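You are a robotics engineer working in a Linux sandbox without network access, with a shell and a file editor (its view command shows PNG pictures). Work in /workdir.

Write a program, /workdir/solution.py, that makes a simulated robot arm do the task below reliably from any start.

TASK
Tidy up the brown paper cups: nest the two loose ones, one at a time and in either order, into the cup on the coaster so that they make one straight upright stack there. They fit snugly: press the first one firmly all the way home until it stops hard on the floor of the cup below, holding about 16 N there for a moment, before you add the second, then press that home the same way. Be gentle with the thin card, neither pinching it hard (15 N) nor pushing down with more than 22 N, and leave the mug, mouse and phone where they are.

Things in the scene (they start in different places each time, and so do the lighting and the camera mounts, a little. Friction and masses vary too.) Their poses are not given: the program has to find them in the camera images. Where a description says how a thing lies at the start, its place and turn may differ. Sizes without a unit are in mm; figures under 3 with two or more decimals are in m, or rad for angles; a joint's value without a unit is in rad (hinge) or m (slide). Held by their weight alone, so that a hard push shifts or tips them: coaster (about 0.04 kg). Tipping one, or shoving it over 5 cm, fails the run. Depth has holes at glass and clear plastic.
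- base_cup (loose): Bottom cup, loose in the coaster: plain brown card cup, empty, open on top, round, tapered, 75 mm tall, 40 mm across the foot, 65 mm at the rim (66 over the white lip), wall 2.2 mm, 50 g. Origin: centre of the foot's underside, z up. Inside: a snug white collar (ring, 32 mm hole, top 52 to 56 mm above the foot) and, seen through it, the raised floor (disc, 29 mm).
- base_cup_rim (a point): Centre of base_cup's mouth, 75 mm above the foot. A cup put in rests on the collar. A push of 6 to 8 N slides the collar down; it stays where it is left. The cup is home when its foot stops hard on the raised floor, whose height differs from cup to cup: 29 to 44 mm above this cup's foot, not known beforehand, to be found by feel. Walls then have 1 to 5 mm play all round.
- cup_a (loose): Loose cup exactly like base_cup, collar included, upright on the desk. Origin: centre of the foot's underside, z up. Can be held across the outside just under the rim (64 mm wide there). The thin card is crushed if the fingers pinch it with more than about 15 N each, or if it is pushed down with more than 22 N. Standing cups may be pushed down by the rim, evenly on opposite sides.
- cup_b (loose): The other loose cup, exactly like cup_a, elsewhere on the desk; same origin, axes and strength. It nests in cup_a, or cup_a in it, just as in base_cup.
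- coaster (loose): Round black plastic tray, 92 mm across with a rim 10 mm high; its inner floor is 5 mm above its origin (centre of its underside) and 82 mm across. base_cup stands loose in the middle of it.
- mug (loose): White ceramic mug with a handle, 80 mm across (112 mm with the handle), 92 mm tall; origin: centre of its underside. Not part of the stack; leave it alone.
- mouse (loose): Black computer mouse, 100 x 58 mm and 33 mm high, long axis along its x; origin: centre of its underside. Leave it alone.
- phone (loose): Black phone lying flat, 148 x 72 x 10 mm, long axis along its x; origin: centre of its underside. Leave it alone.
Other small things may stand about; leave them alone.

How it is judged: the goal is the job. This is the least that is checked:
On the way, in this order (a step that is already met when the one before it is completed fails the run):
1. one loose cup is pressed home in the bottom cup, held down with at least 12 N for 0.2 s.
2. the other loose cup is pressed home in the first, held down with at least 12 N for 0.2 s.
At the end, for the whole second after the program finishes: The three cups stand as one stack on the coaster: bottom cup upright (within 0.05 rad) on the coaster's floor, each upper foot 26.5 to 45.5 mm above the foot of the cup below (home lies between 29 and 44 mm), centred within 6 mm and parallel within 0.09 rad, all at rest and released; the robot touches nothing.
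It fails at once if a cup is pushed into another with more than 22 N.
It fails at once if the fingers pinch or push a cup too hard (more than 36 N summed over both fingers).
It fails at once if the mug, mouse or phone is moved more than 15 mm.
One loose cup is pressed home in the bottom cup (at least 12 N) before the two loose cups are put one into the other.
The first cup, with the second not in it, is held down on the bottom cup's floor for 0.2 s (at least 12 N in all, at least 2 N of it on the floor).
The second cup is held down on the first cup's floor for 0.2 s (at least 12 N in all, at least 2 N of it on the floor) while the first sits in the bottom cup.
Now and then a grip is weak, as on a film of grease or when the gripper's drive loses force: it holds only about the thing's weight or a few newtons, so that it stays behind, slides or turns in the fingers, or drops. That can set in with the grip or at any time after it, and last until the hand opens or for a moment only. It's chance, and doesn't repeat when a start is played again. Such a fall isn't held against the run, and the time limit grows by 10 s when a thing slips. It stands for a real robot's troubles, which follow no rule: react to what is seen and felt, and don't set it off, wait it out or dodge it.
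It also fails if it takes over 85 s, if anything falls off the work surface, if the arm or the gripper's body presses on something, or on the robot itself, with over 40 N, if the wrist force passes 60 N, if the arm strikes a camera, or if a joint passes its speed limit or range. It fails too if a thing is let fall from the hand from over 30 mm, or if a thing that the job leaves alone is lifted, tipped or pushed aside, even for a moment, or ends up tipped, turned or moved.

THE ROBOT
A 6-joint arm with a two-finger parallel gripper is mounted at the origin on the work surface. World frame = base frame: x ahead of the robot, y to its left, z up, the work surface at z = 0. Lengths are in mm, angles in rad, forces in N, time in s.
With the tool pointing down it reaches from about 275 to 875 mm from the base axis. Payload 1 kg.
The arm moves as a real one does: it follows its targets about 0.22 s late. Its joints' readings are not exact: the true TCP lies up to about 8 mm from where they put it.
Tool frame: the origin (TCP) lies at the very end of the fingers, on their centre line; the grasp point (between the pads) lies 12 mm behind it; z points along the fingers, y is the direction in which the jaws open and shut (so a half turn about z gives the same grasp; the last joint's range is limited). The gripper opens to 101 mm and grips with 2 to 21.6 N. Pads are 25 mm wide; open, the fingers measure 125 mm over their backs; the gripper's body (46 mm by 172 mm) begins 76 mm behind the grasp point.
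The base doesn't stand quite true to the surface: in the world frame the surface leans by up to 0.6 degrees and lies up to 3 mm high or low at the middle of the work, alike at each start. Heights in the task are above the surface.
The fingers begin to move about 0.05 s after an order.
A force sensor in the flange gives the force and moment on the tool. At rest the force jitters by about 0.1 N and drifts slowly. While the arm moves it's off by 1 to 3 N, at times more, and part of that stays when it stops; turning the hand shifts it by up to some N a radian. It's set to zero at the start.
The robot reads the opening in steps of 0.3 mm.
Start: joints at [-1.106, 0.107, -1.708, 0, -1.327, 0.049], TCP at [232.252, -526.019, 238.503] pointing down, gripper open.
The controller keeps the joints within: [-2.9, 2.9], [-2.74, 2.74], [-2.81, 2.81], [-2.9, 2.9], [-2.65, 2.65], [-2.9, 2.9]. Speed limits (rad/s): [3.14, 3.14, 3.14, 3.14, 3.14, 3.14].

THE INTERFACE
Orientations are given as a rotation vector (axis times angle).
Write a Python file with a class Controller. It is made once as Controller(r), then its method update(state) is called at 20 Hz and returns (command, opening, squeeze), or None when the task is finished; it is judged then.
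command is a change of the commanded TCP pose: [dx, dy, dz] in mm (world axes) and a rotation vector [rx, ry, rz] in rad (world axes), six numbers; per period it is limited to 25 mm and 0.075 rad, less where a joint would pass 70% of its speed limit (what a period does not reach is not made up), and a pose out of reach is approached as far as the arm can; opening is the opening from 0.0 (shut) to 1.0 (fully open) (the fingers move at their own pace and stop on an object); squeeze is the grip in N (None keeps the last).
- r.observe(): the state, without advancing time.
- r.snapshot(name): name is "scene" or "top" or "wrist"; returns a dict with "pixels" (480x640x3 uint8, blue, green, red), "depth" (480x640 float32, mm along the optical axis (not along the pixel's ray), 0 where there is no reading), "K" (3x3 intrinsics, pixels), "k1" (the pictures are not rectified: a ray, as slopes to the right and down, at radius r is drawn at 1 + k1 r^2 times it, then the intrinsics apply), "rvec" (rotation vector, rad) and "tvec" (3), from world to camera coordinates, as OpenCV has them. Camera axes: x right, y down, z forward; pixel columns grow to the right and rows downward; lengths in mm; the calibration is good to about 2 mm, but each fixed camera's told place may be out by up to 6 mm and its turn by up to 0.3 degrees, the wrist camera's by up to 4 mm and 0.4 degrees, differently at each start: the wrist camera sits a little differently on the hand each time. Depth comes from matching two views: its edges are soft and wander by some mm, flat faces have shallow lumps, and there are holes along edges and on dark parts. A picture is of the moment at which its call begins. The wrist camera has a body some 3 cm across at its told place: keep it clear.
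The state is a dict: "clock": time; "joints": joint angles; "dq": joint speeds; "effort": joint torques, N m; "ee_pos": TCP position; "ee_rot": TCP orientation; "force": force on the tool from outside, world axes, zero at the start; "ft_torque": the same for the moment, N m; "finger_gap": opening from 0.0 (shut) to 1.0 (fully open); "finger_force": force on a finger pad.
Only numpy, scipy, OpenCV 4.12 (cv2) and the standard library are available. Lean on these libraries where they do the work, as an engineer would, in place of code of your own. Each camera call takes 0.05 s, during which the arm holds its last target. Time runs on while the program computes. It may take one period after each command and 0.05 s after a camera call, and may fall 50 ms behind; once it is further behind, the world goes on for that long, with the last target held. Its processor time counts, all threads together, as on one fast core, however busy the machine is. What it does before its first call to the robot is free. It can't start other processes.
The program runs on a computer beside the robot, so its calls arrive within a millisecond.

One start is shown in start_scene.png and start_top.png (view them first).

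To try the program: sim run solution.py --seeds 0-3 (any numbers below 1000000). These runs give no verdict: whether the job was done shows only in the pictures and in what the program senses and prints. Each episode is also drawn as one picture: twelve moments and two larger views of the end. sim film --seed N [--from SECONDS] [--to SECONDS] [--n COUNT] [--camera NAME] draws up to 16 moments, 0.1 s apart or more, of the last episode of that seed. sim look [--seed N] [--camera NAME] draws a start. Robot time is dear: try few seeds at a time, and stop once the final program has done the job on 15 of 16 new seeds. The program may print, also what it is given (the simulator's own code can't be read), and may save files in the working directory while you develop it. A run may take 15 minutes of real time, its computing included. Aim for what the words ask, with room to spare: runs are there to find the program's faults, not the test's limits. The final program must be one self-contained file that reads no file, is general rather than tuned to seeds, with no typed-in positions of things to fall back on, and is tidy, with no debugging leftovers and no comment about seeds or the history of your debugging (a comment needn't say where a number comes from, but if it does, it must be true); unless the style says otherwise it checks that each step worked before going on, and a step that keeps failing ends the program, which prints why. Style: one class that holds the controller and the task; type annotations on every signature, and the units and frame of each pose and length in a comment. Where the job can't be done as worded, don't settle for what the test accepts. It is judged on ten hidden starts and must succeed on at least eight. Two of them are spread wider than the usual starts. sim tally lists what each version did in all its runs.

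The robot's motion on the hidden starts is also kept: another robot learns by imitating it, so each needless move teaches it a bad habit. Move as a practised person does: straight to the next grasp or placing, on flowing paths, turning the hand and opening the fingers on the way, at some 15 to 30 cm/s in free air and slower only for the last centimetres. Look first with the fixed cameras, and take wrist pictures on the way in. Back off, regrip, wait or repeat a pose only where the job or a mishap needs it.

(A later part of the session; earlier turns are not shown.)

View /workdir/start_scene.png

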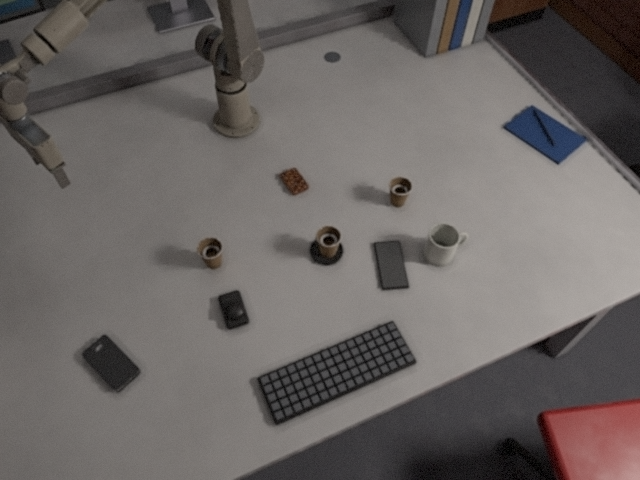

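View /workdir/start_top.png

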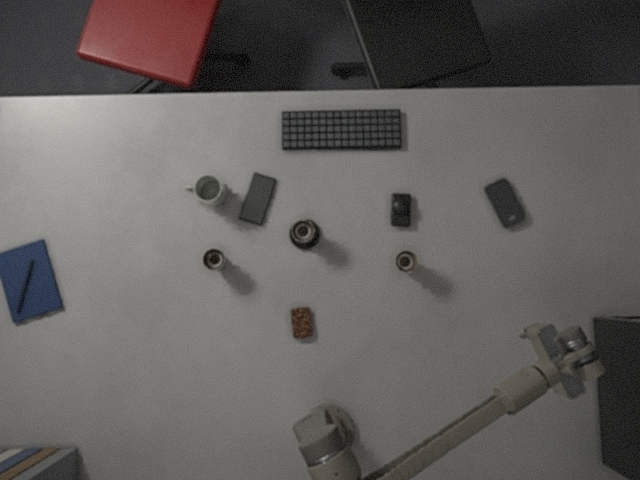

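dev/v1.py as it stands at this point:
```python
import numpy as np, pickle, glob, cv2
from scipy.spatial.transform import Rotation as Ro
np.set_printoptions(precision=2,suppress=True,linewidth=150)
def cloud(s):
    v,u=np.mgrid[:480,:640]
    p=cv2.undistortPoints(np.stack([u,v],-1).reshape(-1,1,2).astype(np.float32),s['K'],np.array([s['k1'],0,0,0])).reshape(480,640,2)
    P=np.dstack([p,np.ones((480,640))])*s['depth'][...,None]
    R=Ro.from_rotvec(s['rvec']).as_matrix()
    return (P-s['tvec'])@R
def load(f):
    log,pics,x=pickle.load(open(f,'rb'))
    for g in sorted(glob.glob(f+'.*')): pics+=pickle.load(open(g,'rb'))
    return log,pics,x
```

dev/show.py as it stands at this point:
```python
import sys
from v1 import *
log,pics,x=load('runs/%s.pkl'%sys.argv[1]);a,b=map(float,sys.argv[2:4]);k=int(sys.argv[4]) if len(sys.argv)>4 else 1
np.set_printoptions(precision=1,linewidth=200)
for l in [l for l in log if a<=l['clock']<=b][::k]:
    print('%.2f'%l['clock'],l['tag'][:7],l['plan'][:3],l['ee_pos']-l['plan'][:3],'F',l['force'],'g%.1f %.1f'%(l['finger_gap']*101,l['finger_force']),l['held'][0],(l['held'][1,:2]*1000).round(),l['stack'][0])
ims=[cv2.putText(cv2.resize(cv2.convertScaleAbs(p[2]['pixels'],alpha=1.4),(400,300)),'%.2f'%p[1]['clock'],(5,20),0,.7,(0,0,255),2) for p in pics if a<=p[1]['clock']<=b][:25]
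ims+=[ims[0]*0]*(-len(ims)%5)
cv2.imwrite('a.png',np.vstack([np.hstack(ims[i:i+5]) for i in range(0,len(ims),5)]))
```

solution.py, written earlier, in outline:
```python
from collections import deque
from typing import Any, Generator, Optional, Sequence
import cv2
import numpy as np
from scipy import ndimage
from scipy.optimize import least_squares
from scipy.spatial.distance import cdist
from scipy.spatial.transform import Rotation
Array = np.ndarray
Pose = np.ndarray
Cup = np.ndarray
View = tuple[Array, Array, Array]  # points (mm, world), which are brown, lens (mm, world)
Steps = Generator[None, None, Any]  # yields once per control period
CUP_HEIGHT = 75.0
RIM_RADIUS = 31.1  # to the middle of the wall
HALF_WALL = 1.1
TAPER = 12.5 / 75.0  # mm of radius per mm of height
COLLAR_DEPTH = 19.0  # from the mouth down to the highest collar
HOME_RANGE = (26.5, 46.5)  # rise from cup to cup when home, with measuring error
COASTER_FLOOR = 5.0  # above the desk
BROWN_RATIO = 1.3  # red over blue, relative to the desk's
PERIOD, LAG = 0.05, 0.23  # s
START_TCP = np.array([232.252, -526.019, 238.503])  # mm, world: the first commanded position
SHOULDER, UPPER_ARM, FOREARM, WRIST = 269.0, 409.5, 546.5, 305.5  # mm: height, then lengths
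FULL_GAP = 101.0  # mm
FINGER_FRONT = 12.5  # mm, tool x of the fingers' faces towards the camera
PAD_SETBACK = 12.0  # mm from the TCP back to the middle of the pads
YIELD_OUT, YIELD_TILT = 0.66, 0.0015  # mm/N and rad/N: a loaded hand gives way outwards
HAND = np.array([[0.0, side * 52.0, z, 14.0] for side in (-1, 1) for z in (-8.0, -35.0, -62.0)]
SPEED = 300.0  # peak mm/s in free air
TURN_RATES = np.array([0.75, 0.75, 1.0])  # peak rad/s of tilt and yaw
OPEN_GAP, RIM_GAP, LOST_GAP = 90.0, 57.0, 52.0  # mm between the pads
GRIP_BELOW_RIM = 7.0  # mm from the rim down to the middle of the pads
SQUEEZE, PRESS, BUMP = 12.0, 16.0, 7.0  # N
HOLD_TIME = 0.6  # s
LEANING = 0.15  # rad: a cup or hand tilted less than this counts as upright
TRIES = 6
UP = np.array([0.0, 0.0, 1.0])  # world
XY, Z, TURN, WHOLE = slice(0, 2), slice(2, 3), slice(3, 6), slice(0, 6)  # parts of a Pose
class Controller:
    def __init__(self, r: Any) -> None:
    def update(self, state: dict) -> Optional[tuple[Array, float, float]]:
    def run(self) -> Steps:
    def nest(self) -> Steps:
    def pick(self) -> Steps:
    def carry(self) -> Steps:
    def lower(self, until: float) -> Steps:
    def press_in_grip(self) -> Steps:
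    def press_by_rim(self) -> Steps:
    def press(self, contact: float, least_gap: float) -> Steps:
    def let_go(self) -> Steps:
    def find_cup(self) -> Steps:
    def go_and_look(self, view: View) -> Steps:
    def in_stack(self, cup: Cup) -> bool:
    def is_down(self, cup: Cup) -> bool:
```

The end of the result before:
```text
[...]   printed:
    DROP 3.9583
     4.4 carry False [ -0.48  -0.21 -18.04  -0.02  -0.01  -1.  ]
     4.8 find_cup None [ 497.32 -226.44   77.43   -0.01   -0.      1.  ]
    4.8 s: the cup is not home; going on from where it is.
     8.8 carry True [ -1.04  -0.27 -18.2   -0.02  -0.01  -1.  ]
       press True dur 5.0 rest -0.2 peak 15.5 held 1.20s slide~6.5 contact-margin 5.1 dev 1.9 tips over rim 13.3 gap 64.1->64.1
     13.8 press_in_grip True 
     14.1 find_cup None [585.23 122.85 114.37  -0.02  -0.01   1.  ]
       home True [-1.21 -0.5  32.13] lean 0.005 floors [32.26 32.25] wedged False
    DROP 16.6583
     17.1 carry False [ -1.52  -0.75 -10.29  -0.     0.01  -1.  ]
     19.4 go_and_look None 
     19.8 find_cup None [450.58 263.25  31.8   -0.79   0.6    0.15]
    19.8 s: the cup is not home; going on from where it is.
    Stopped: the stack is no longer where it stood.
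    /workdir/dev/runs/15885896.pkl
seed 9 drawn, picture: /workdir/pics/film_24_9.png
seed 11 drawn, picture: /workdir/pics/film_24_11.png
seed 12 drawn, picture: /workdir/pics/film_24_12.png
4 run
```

```bash
cd /workdir/dev; cat > v6.py <<'E'
import sys;sys.path.insert(0,'..')
from v1 import *
import solution as S
class R:
    def observe(s):return s.st
    def snapshot(s,n):return s.d[n]
log,pics,x=load('runs/15842101.pkl');r=R();r.st=pics[0][1];r.d={'top':pics[0][2]};c=S.Controller(r)
P,C,_=c.cloud('top');c.desk=c.fit_desk(P);H=c.height_of(P);b=c.brownness('top',C,H);print(c.desk,c.white)
f=lambda a:cv2.applyColorMap(np.clip(np.nan_to_num(a),0,255).astype(np.uint8),cv2.COLORMAP_JET)
im=np.hstack([cv2.convertScaleAbs(pics[0][2]['pixels'],alpha=1.5)[100:380,130:510],f(H*2.5)[100:380,130:510],f((b-.9)*300)[100:380,130:510]])
cv2.imwrite('b.png',cv2.resize(im,None,fx=1.7,fy=1.7))
E
python3 v6.py; python3 show.py 15885896 21 40 8 | tail -30; cp a.png c.png; python3 show.py 15878143 8 40 8 | tail -20
```

View /workdir/dev/b.png

View /workdir/dev/c.png

View /workdir/dev/a.png

```text
[ 0.   -0.   -9.75] {'top': 1.046296238899231}
21.00 pick [483.  248.6 135.9] [ 1.7 -0.5  0.5] F [ 3.9 -1.   0.4] g90.1 0.0 [ -1.5  -0.8 -10.3] [-4. 12.] [584.6 124.3 113.8]
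21.40 pick [478.7 249.8 135.1] [ 1.9 -0.5  0.7] F [ 3.7 -0.6  1.1] g90.1 0.0 [ -1.5  -0.8 -10.3] [-4. 12.] [584.6 124.3 113.8]
21.80 pick [474.2 251.  134.2] [ 2.  -0.3  0.9] F [ 4.2 -1.   0.8] g90.1 0.0 [ -1.5  -0.8 -10.3] [-4. 12.] [584.6 124.3 113.8]
22.20 pick [469.8 252.2 133.3] [2.  0.2 1. ] F [3.9 0.2 1. ] g90.1 0.0 [ -1.5  -0.8 -10.3] [-4. 12.] [584.6 124.3 113.8]
22.60 pick [466.1 253.2 132.5] [1.9 0.9 1.5] F [4.9 0.8 0.9] g90.1 0.0 [ -1.5  -0.8 -10.3] [-4. 12.] [584.6 124.3 113.8]
23.00 pick [463.5 254.  130.6] [1.4 1.4 2.7] F [5.1 1.3 0.8] g90.1 0.0 [ -1.5  -0.8 -10.3] [-4. 12.] [584.6 124.3 113.8]
23.50 pick [458.2 255.3 121.8] [ 2.1 -0.2  2.4] F [3.9 1.7 0.6] g90.1 0.0 [ -1.5  -0.8 -10.3] [-4. 12.] [584.6 124.3 112.4]
23.90 pick [458.2 255.3 117.2] [0.2 0.1 4.7] F [4.7 2.2 0.5] g90.1 0.0 [ -1.5  -0.8 -10.3] [-4. 12.] [584.6 124.3 112.4]
24.35 pick [458.1 255.1  41.4] [ 0.1  0.6 36.5] F [3.6 1.6 1.2] g90.1 0.0 [ -1.5  -0.8 -10.3] [-4. 12.] [584.6 124.3 112.2]
24.75 pick [458.1 255.1  20.1] [-0.2 -0.1  4.9] F [3.7 2.6 0.7] g90.1 0.0 [ -1.5  -0.8 -10.3] [-4. 12.] [584.6 124.3 112.2]
25.15 carry [458.1 255.1  21.8] [ 0.5  0.6 -0.6] F [3.1 1.9 0.9] g64.4 12.0 [  5.3   0.  -16.5] [652.   1.] [584.6 124.3 112.2]
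25.60 carry [458.1 255.1 127.1] [ -1.5  -3.3 -61.4] F [ 3.8  1.  -1.2] g64.1 12.0 [  5.6  -0.2 -16.5] [606.   8.] [584.6 124.3 111.6]
26.05 carry [460.6 252.6 191.3] [ -2.2   1.6 -16.1] F [3.2 2.3 0. ] g64.1 12.0 [  5.5  -0.2 -16.3] [588.   8.] [584.6 124.3 112.1]
26.50 carry [475.6 237.7 191.4] [-8.4  7.5 -1.1] F [ 3.3  2.2 -0.2] g64.1 12.0 [  5.4  -0.1 -16.1] [588.   5.] [584.6 124.3 112.6]
26.95 carry [499.8 213.9 191.9] [-13.   10.8  -1.3] F [4.2 1.8 0.6] g64.1 12.0 [  5.3  -0.2 -16.1] [587.   8.] [584.6 124.3 113.1]
27.40 carry [528.2 186.1 192.6] [-17.6  10.7  -4.3] F [4.4 0.8 0.4] g64.1 12.0 [  5.4  -0.2 -16.2] [592.   3.] [584.6 124.3 113.8]
27.85 carry [558.2 156.6 193.8] [-20.2  12.7  -4.3] F [ 3.8  0.9 -0.1] g64.1 12.0 [  5.5  -0.1 -16.1] [622.   9.] [584.6 124.3 115.5]
28.35 carry [578.4 137.2 194.5] [-12.3   5.8  -3.9] F [ 4.  -0.8 -0.2] g64.1 12.0 [  5.5  -0.2 -16.1] [633.   7.] [584.6 124.3 115.6]
28.85 carry [587.  129.6 194.9] [-4.7 -0.6 -3.7] F [ 3.5 -0.3 -0.3] g64.1 12.0 [  5.6  -0.1 -16.1] [645.  12.] [584.6 124.3 115.6]
29.35 carry [587.  129.8 194.9] [-0.3 -0.1 -0.1] F [ 3.8 -0.4 -0.7] g64.1 12.0 [  5.5  -0.2 -16.1] [650.   9.] [584.6 124.3 115.6]
29.85 carry [587.  129.9 194.9] [0.1 0.2 0.1] F [ 3.7 -0.2 -1.1] g64.1 12.0 [  5.4  -0.1 -16. ] [649.  11.] [584.6 124.3 115.6]
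30.35 carry [587.  129.8 195.1] [ 0.3 -0.2  0. ] F [ 3.5 -0.2 -1.4] g64.1 12.0 [  5.3  -0.1 -15.8] [650.   8.] [584.6 124.3 115.6]
8.02 pick [ 499.6 -350.9   92.2] [0.7 0.8 1.1] F [-0.8 -2.2 -2.4] g90.1 0.0 [ -1.2  -0.1 -18.1] [-17. -10.] [614.  -68.5  81.5]
8.52 pick [ 498.6 -352.4   89.9] [ 0.3 -0.8 -1.1] F [-1.7 -2.2 -2.2] g90.1 0.0 [ -1.2  -0.1 -18.1] [-17. -10.] [614.  -68.5  81.4]
8.92 pick [ 495.8 -351.6   89.9] [ 1.5 -0.6  0. ] F [-1.  -2.1 -2.5] g90.1 0.0 [ -1.2  -0.1 -18.1] [-17. -10.] [614.  -68.5  81.4]
9.32 pick [ 492.5 -350.7   89.9] [ 2.4 -0.  -0.6] F [-0.5 -0.6 -3. ] g90.1 0.0 [ -1.2  -0.1 -18.1] [-17. -10.] [614.  -68.5  81.4]
9.72 pick [ 490.7 -350.2   89.9] [ 1.8  0.6 -1.4] F [-0.3 -0.3 -2.8] g90.1 0.0 [ -1.2  -0.1 -18.1] [-17. -10.] [614.  -68.5  81.4]
10.12 pick [ 490.7 -350.2   84.8] [ 0.1 -0.2  5.1] F [ 0.1 -0.1 -2.7] g90.1 0.0 [ -1.2  -0.1 -18.1] [-17. -10.] [614.  -68.5  81.4]
10.57 pick [ 496.3 -349.8   23. ] [-4.4  0.5 36.7] F [-0.6  0.1 -2.5] g90.1 0.0 [ -1.2  -0.1 -18.1] [-17. -10.] [614.  -68.5  80.6]
10.97 pick [ 496.3 -349.8   23. ] [-2.1 -0.1  6.3] F [-1.2 -2.1 -2.2] g74.4 0.0 [ -1.2  -0.1 -18.1] [-17. -10.] [614.  -68.5  80.6]
11.42 carry [ 496.3 -349.8   93.3] [ -0.8   1.4 -50.8] F [-1.5 -2.3 -3.7] g64.1 12.0 [ 10.5   1.2 -18.5] [621. 196.] [614.  -68.5  80.8]
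11.87 carry [ 499.6 -341.8  161.8] [ -1.5  -7.5 -14.1] F [-1.3 -2.9 -1.4] g64.1 12.0 [ 10.4   1.  -18.4] [625. 196.] [614.  -68.5  81.3]
12.32 carry [ 512.1 -311.9  161.8] [ -7.  -16.3  -1.2] F [-1.1 -2.8 -2.9] g64.1 12.0 [ 10.4   1.1 -18.3] [625. 195.] [614.  -68.5  81.5]
12.77 carry [ 531.  -266.8  161.8] [-10.7 -22.    0. ] F [-1.  -2.8 -3. ] g64.1 12.0 [ 10.4   1.1 -18.3] [624. 196.] [614.  -68.5  81.8]
13.22 carry [ 553.3 -213.9  161.8] [-12.6 -23.6   0.6] F [-1.  -1.9 -0.5] g64.1 12.0 [ 10.4   0.9 -18.3] [626. 193.] [614.  -68.5  82.3]
13.67 carry [ 575.7 -160.6  161.8] [-14.3 -24.3   0.4] F [-0.4 -0.6  0.3] g64.1 12.0 [ 10.5   0.9 -18.2] [628. 190.] [614.  -68.5  82.8]
14.12 carry [ 596.9 -110.1  161.8] [-14.3 -25.1   1. ] F [-0.6  1.5  0.4] g64.1 12.0 [ 10.6   0.8 -18.3] [631. 191.] [614.  -68.5  82.8]
14.62 carry [610.3 -78.6 161.8] [ -8.7 -14.    1.2] F [ 0.3  1.2 -0.1] g64.1 12.0 [ 10.6   0.8 -18.2] [631. 189.] [614.  -68.5  82.4]
15.12 carry [612.7 -72.9 161.8] [-1.3 -1.2 -0.1] F [-0.7  2.2  0.1] g64.1 12.0 [ 10.6   0.8 -18.1] [631. 195.] [614.  -68.5  82.2]
15.62 carry [612.7 -73.  161.8] [-0.1 -0.1 -0.1] F [-0.2  1.8 -0.4] g64.1 12.0 [ 10.6   0.7 -18.2] [632. 190.] [614.  -68.5  82.1]
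16.12 carry [612.7 -73.  161.8] [0.5 0.3 0.3] F [-0.8  2.1  0. ] g64.1 12.0 [ 10.5   0.6 -18.1] [629. 191.] [614.  -68.5  82.1]
```

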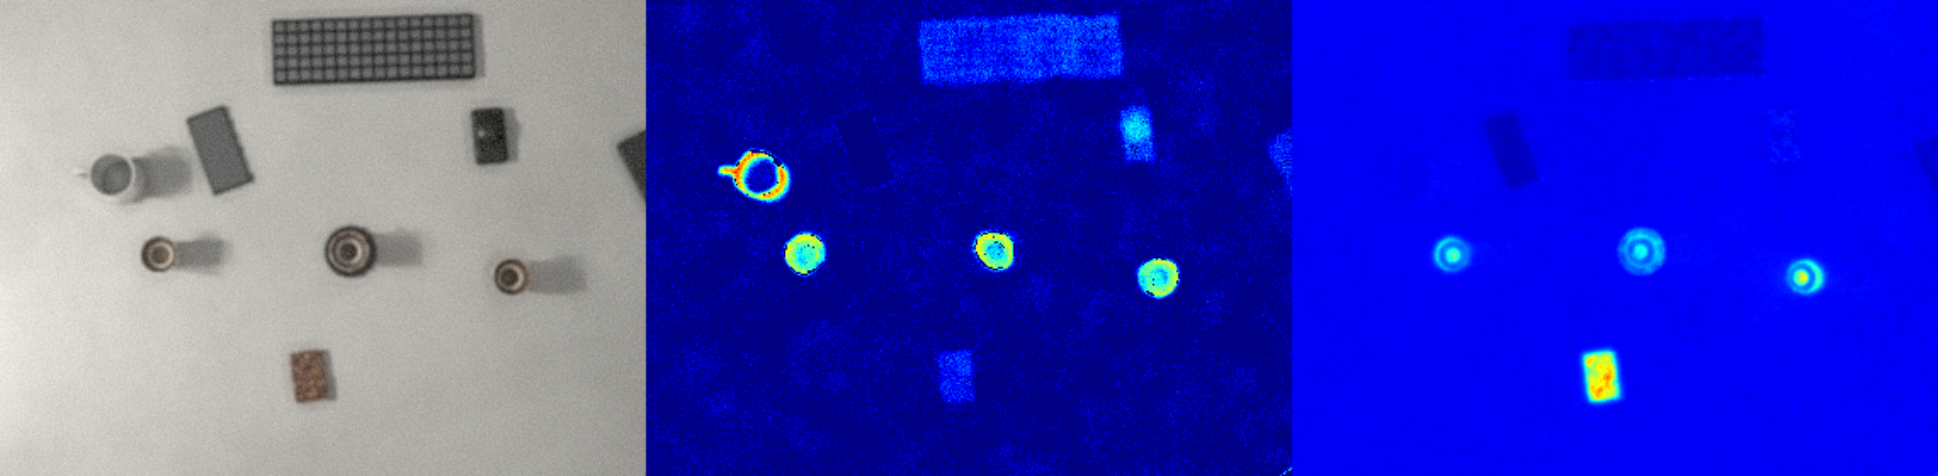

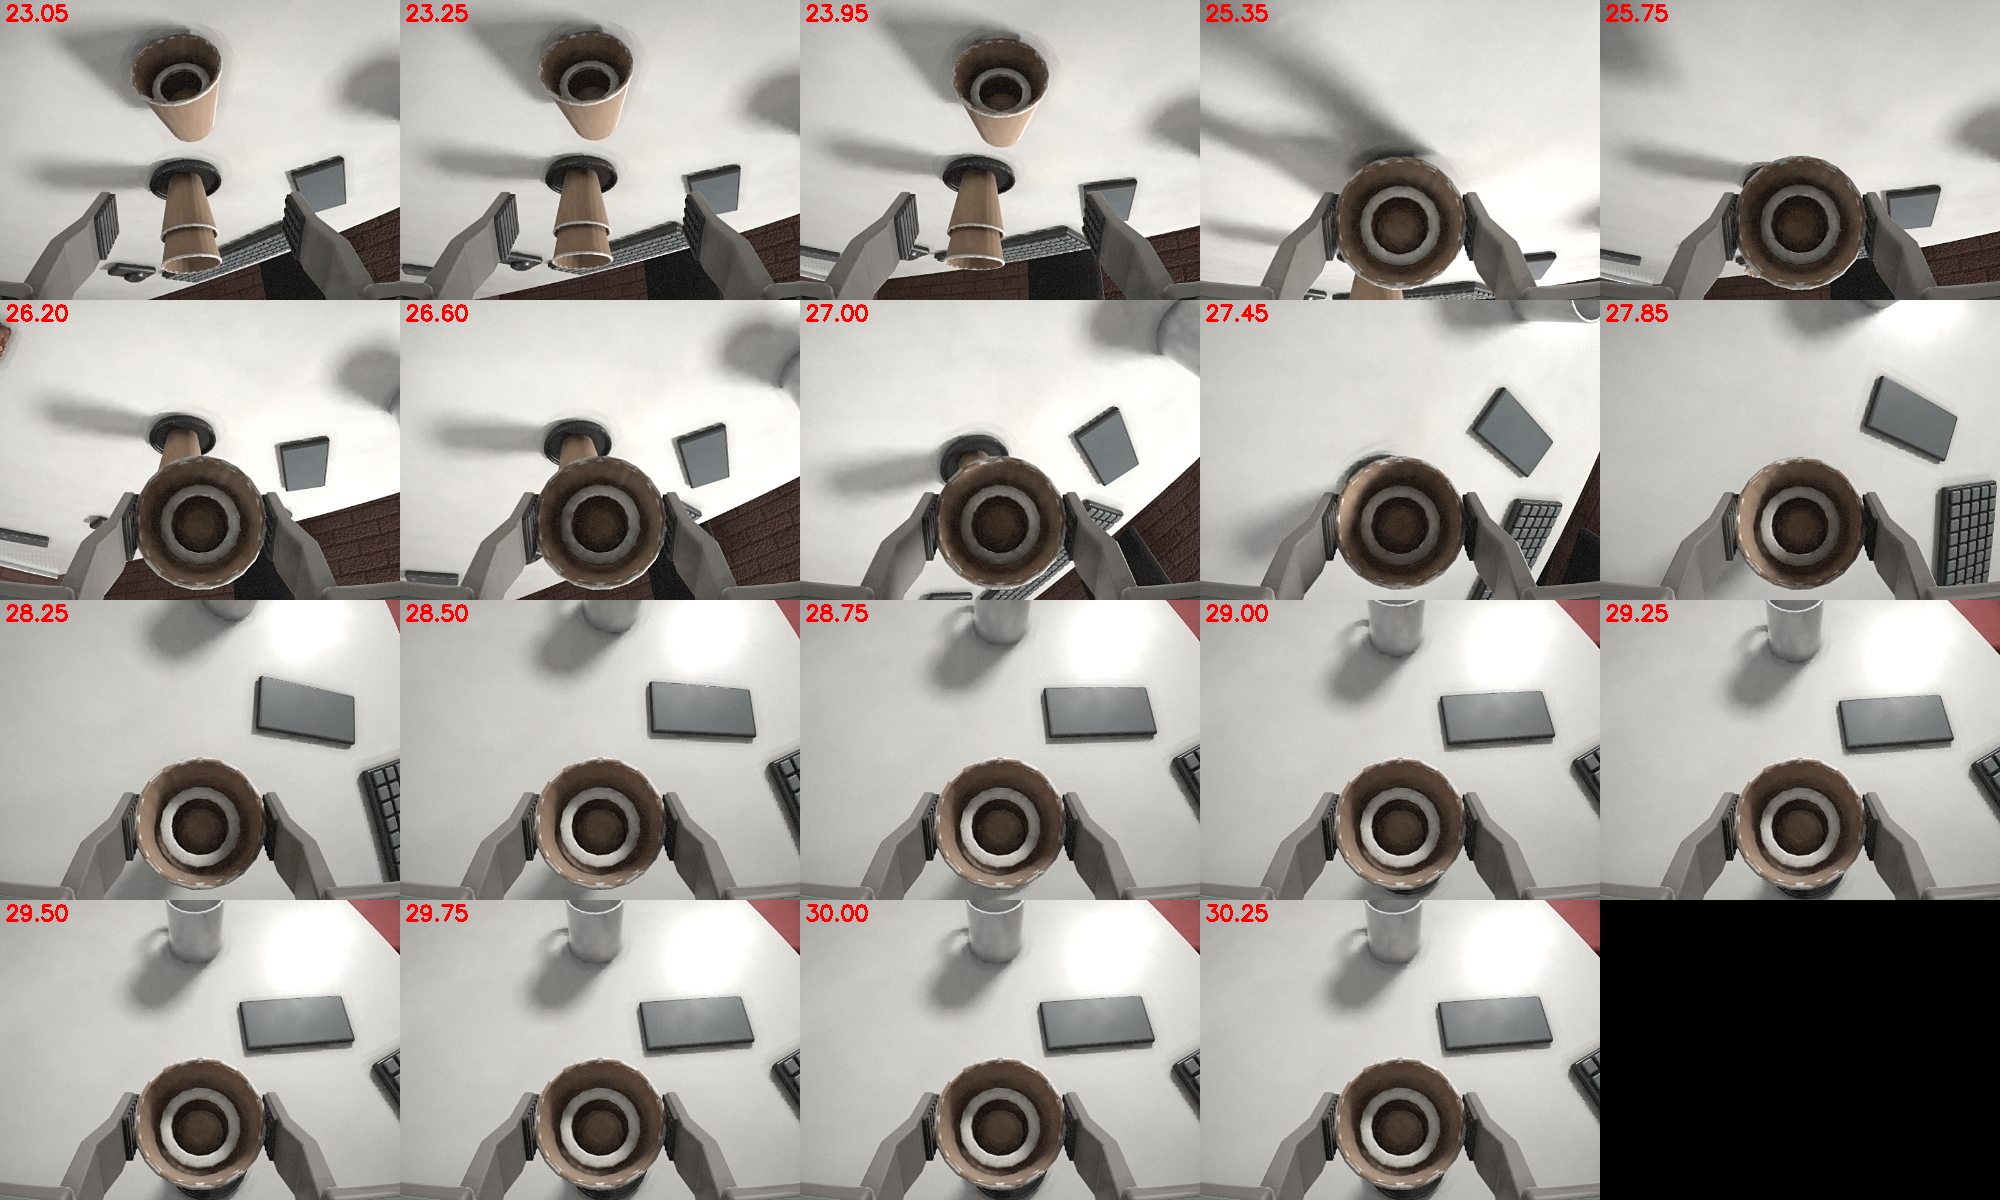

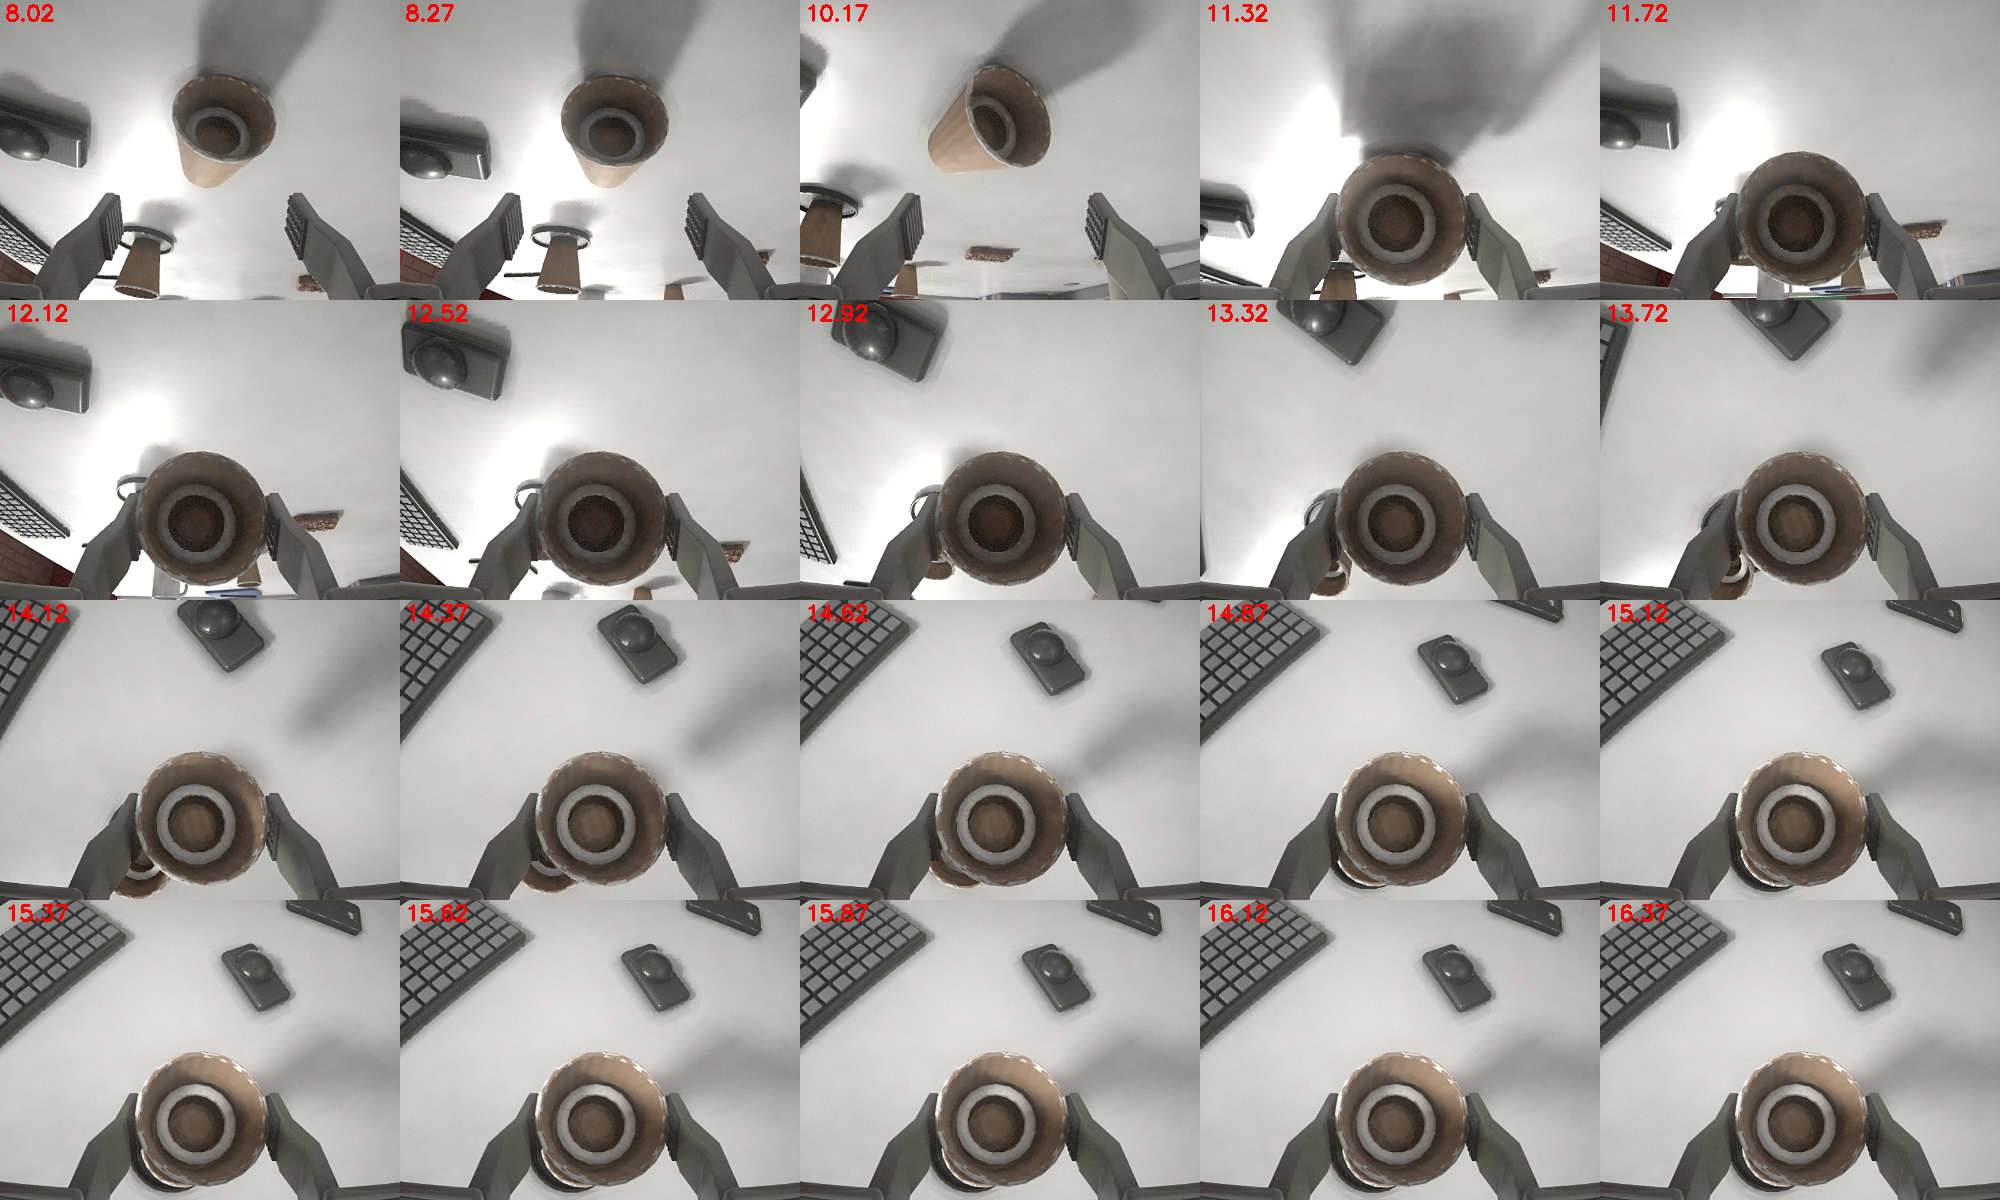

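```bash
cd /workdir/dev; cat > v7.py <<'E'
import sys;sys.path.insert(0,'..')
from v1 import *
import solution as S
class R:
    def observe(s):return s.st
    def snapshot(s,n):return s.d[n]
log,pics,x=load('runs/15878143.pkl');r=R();c=S.Controller(r);c.desk=x['desk'];c.mount_error=x['mount_error']
for l in log[100:220:4]: print('%.2f'%l['clock'],l['cup'].ravel(),l['plan'])
f=lambda a:cv2.applyColorMap(np.clip(np.nan_to_num(a),0,255).astype(np.uint8),cv2.COLORMAP_JET)
ims=[]
sel=[p for p in pics if 5<p[1]['clock']<10.5]+[load(g)[1][k] for g in('runs/15905955.pkl','runs/15885896.pkl','old/15459777.pkl') for k in(4,7)]
for n,st,s in sel[:12]:
    r.st=st;r.d={n:s};P,C,_=c.cloud(n);d=c.fit_desk(P);H=P[...,2]-P[...,:2]@d[:2]-d[2];b=c.brownness(n,C,H)
    ims.append(np.vstack([cv2.resize(s['pixels'],(320,240)),cv2.resize(f((b-1)*255),(320,240))]))
ims+=[ims[0]*0]*(-len(ims)%6)
cv2.imwrite('a.png',np.vstack([np.hstack(ims[i:i+6]) for i in range(0,len(ims),6)]))
E
python3 v7.py
```

View /workdir/dev/a.png

```text
5.92 [ 495.59 -366.81   34.2    -0.23   -0.96    0.16] [ 510.92 -321.78  133.73    0.03   -0.01   -0.2 ]
6.12 [ 495.59 -366.81   34.2    -0.23   -0.96    0.16] [ 510.26 -323.48  131.3     0.06   -0.01   -0.29]
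6.32 [ 495.59 -366.81   34.2    -0.23   -0.96    0.16] [ 509.37 -325.77  128.04    0.11   -0.03   -0.41]
6.52 [ 495.59 -366.81   34.2    -0.23   -0.96    0.16] [ 508.31 -328.52  124.13    0.17   -0.04   -0.55]
6.72 [ 495.59 -366.81   34.2    -0.23   -0.96    0.16] [ 507.12 -331.59  119.75    0.24   -0.06   -0.71]
6.92 [ 495.59 -366.81   34.2    -0.23   -0.96    0.16] [ 505.86 -334.85  115.1     0.31   -0.07   -0.88]
7.12 [ 495.59 -366.81   34.2    -0.23   -0.96    0.16] [ 504.57 -338.19  110.35    0.38   -0.09   -1.06]
7.32 [ 495.59 -366.81   34.2    -0.23   -0.96    0.16] [ 503.3  -341.46  105.69    0.45   -0.11   -1.23]
7.52 [ 495.59 -366.81   34.2    -0.23   -0.96    0.16] [ 502.11 -344.53  101.3     0.51   -0.12   -1.39]
7.72 [ 495.59 -366.81   34.2    -0.23   -0.96    0.16] [ 501.05 -347.29   97.38    0.57   -0.14   -1.53]
7.92 [ 495.59 -366.81   34.2    -0.23   -0.96    0.16] [ 500.16 -349.59   94.1     0.62   -0.15   -1.65]
8.17 [ 495.59 -366.81   33.45   -0.23   -0.96    0.16] [ 499.37 -351.64   91.18    0.67   -0.16   -1.76]
8.42 [ 496.45 -361.67   35.45    0.33   -0.65   -0.69] [ 498.91 -352.49   89.92    0.68   -0.16   -1.8 ]
8.62 [ 496.45 -361.67   35.45    0.33   -0.65   -0.69] [ 498.07 -352.27   89.89    0.68   -0.11   -1.73]
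8.82 [ 496.45 -361.67   35.45    0.33   -0.65   -0.69] [ 496.67 -351.87   89.89    0.67   -0.03   -1.61]
9.02 [ 496.45 -361.67   35.45    0.33   -0.65   -0.69] [ 494.97 -351.39   89.89    0.66    0.07   -1.47]
9.22 [ 496.45 -361.67   35.45    0.33   -0.65   -0.69] [ 493.26 -350.91   89.89    0.65    0.17   -1.32]
9.42 [ 496.45 -361.67   35.45    0.33   -0.65   -0.69] [ 491.8  -350.5    89.89    0.64    0.25   -1.2 ]
9.62 [ 496.45 -361.67   35.45    0.33   -0.65   -0.69] [ 490.88 -350.24   89.89    0.63    0.3    -1.12]
9.82 [ 496.45 -361.67   35.45    0.33   -0.65   -0.69] [ 490.69 -350.18   89.89    0.63    0.32   -1.11]
10.02 [ 496.45 -361.67   35.45    0.33   -0.65   -0.69] [ 490.69 -350.18   89.89    0.63    0.32   -1.11]
10.27 [ 494.97 -364.43   31.23   -0.09   -0.99   -0.14] [ 491.27 -350.14   63.66    0.64    0.28   -1.16]
10.47 [ 494.97 -364.43   31.23   -0.09   -0.99   -0.14] [ 496.29 -349.79   28.16    0.7    -0.06   -1.66]
10.67 [ 494.97 -364.43   31.23   -0.09   -0.99   -0.14] [ 496.29 -349.79   23.03    0.7    -0.06   -1.66]
10.87 [ 494.97 -364.43   31.23   -0.09   -0.99   -0.14] [ 496.29 -349.79   23.03    0.7    -0.06   -1.66]
11.07 [ 494.97 -364.43   31.23   -0.09   -0.99   -0.14] [ 496.29 -349.79   23.03    0.7    -0.06   -1.66]
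11.27 [ 494.97 -364.43   31.23   -0.09   -0.99   -0.14] [ 496.29 -349.79   50.98    0.7    -0.06   -1.66]
11.52 [ 494.97 -364.43   31.45   -0.09   -0.99   -0.14] [ 496.27 -349.78  122.43    0.7    -0.06   -1.66]
11.72 [ 494.97 -364.43   31.9    -0.09   -0.99   -0.14] [ 497.97 -345.6   161.79    0.68   -0.06   -1.65]
11.97 [ 494.97 -364.43   31.9    -0.09   -0.99   -0.14] [ 501.62 -336.81  161.79    0.64   -0.06   -1.62]
```

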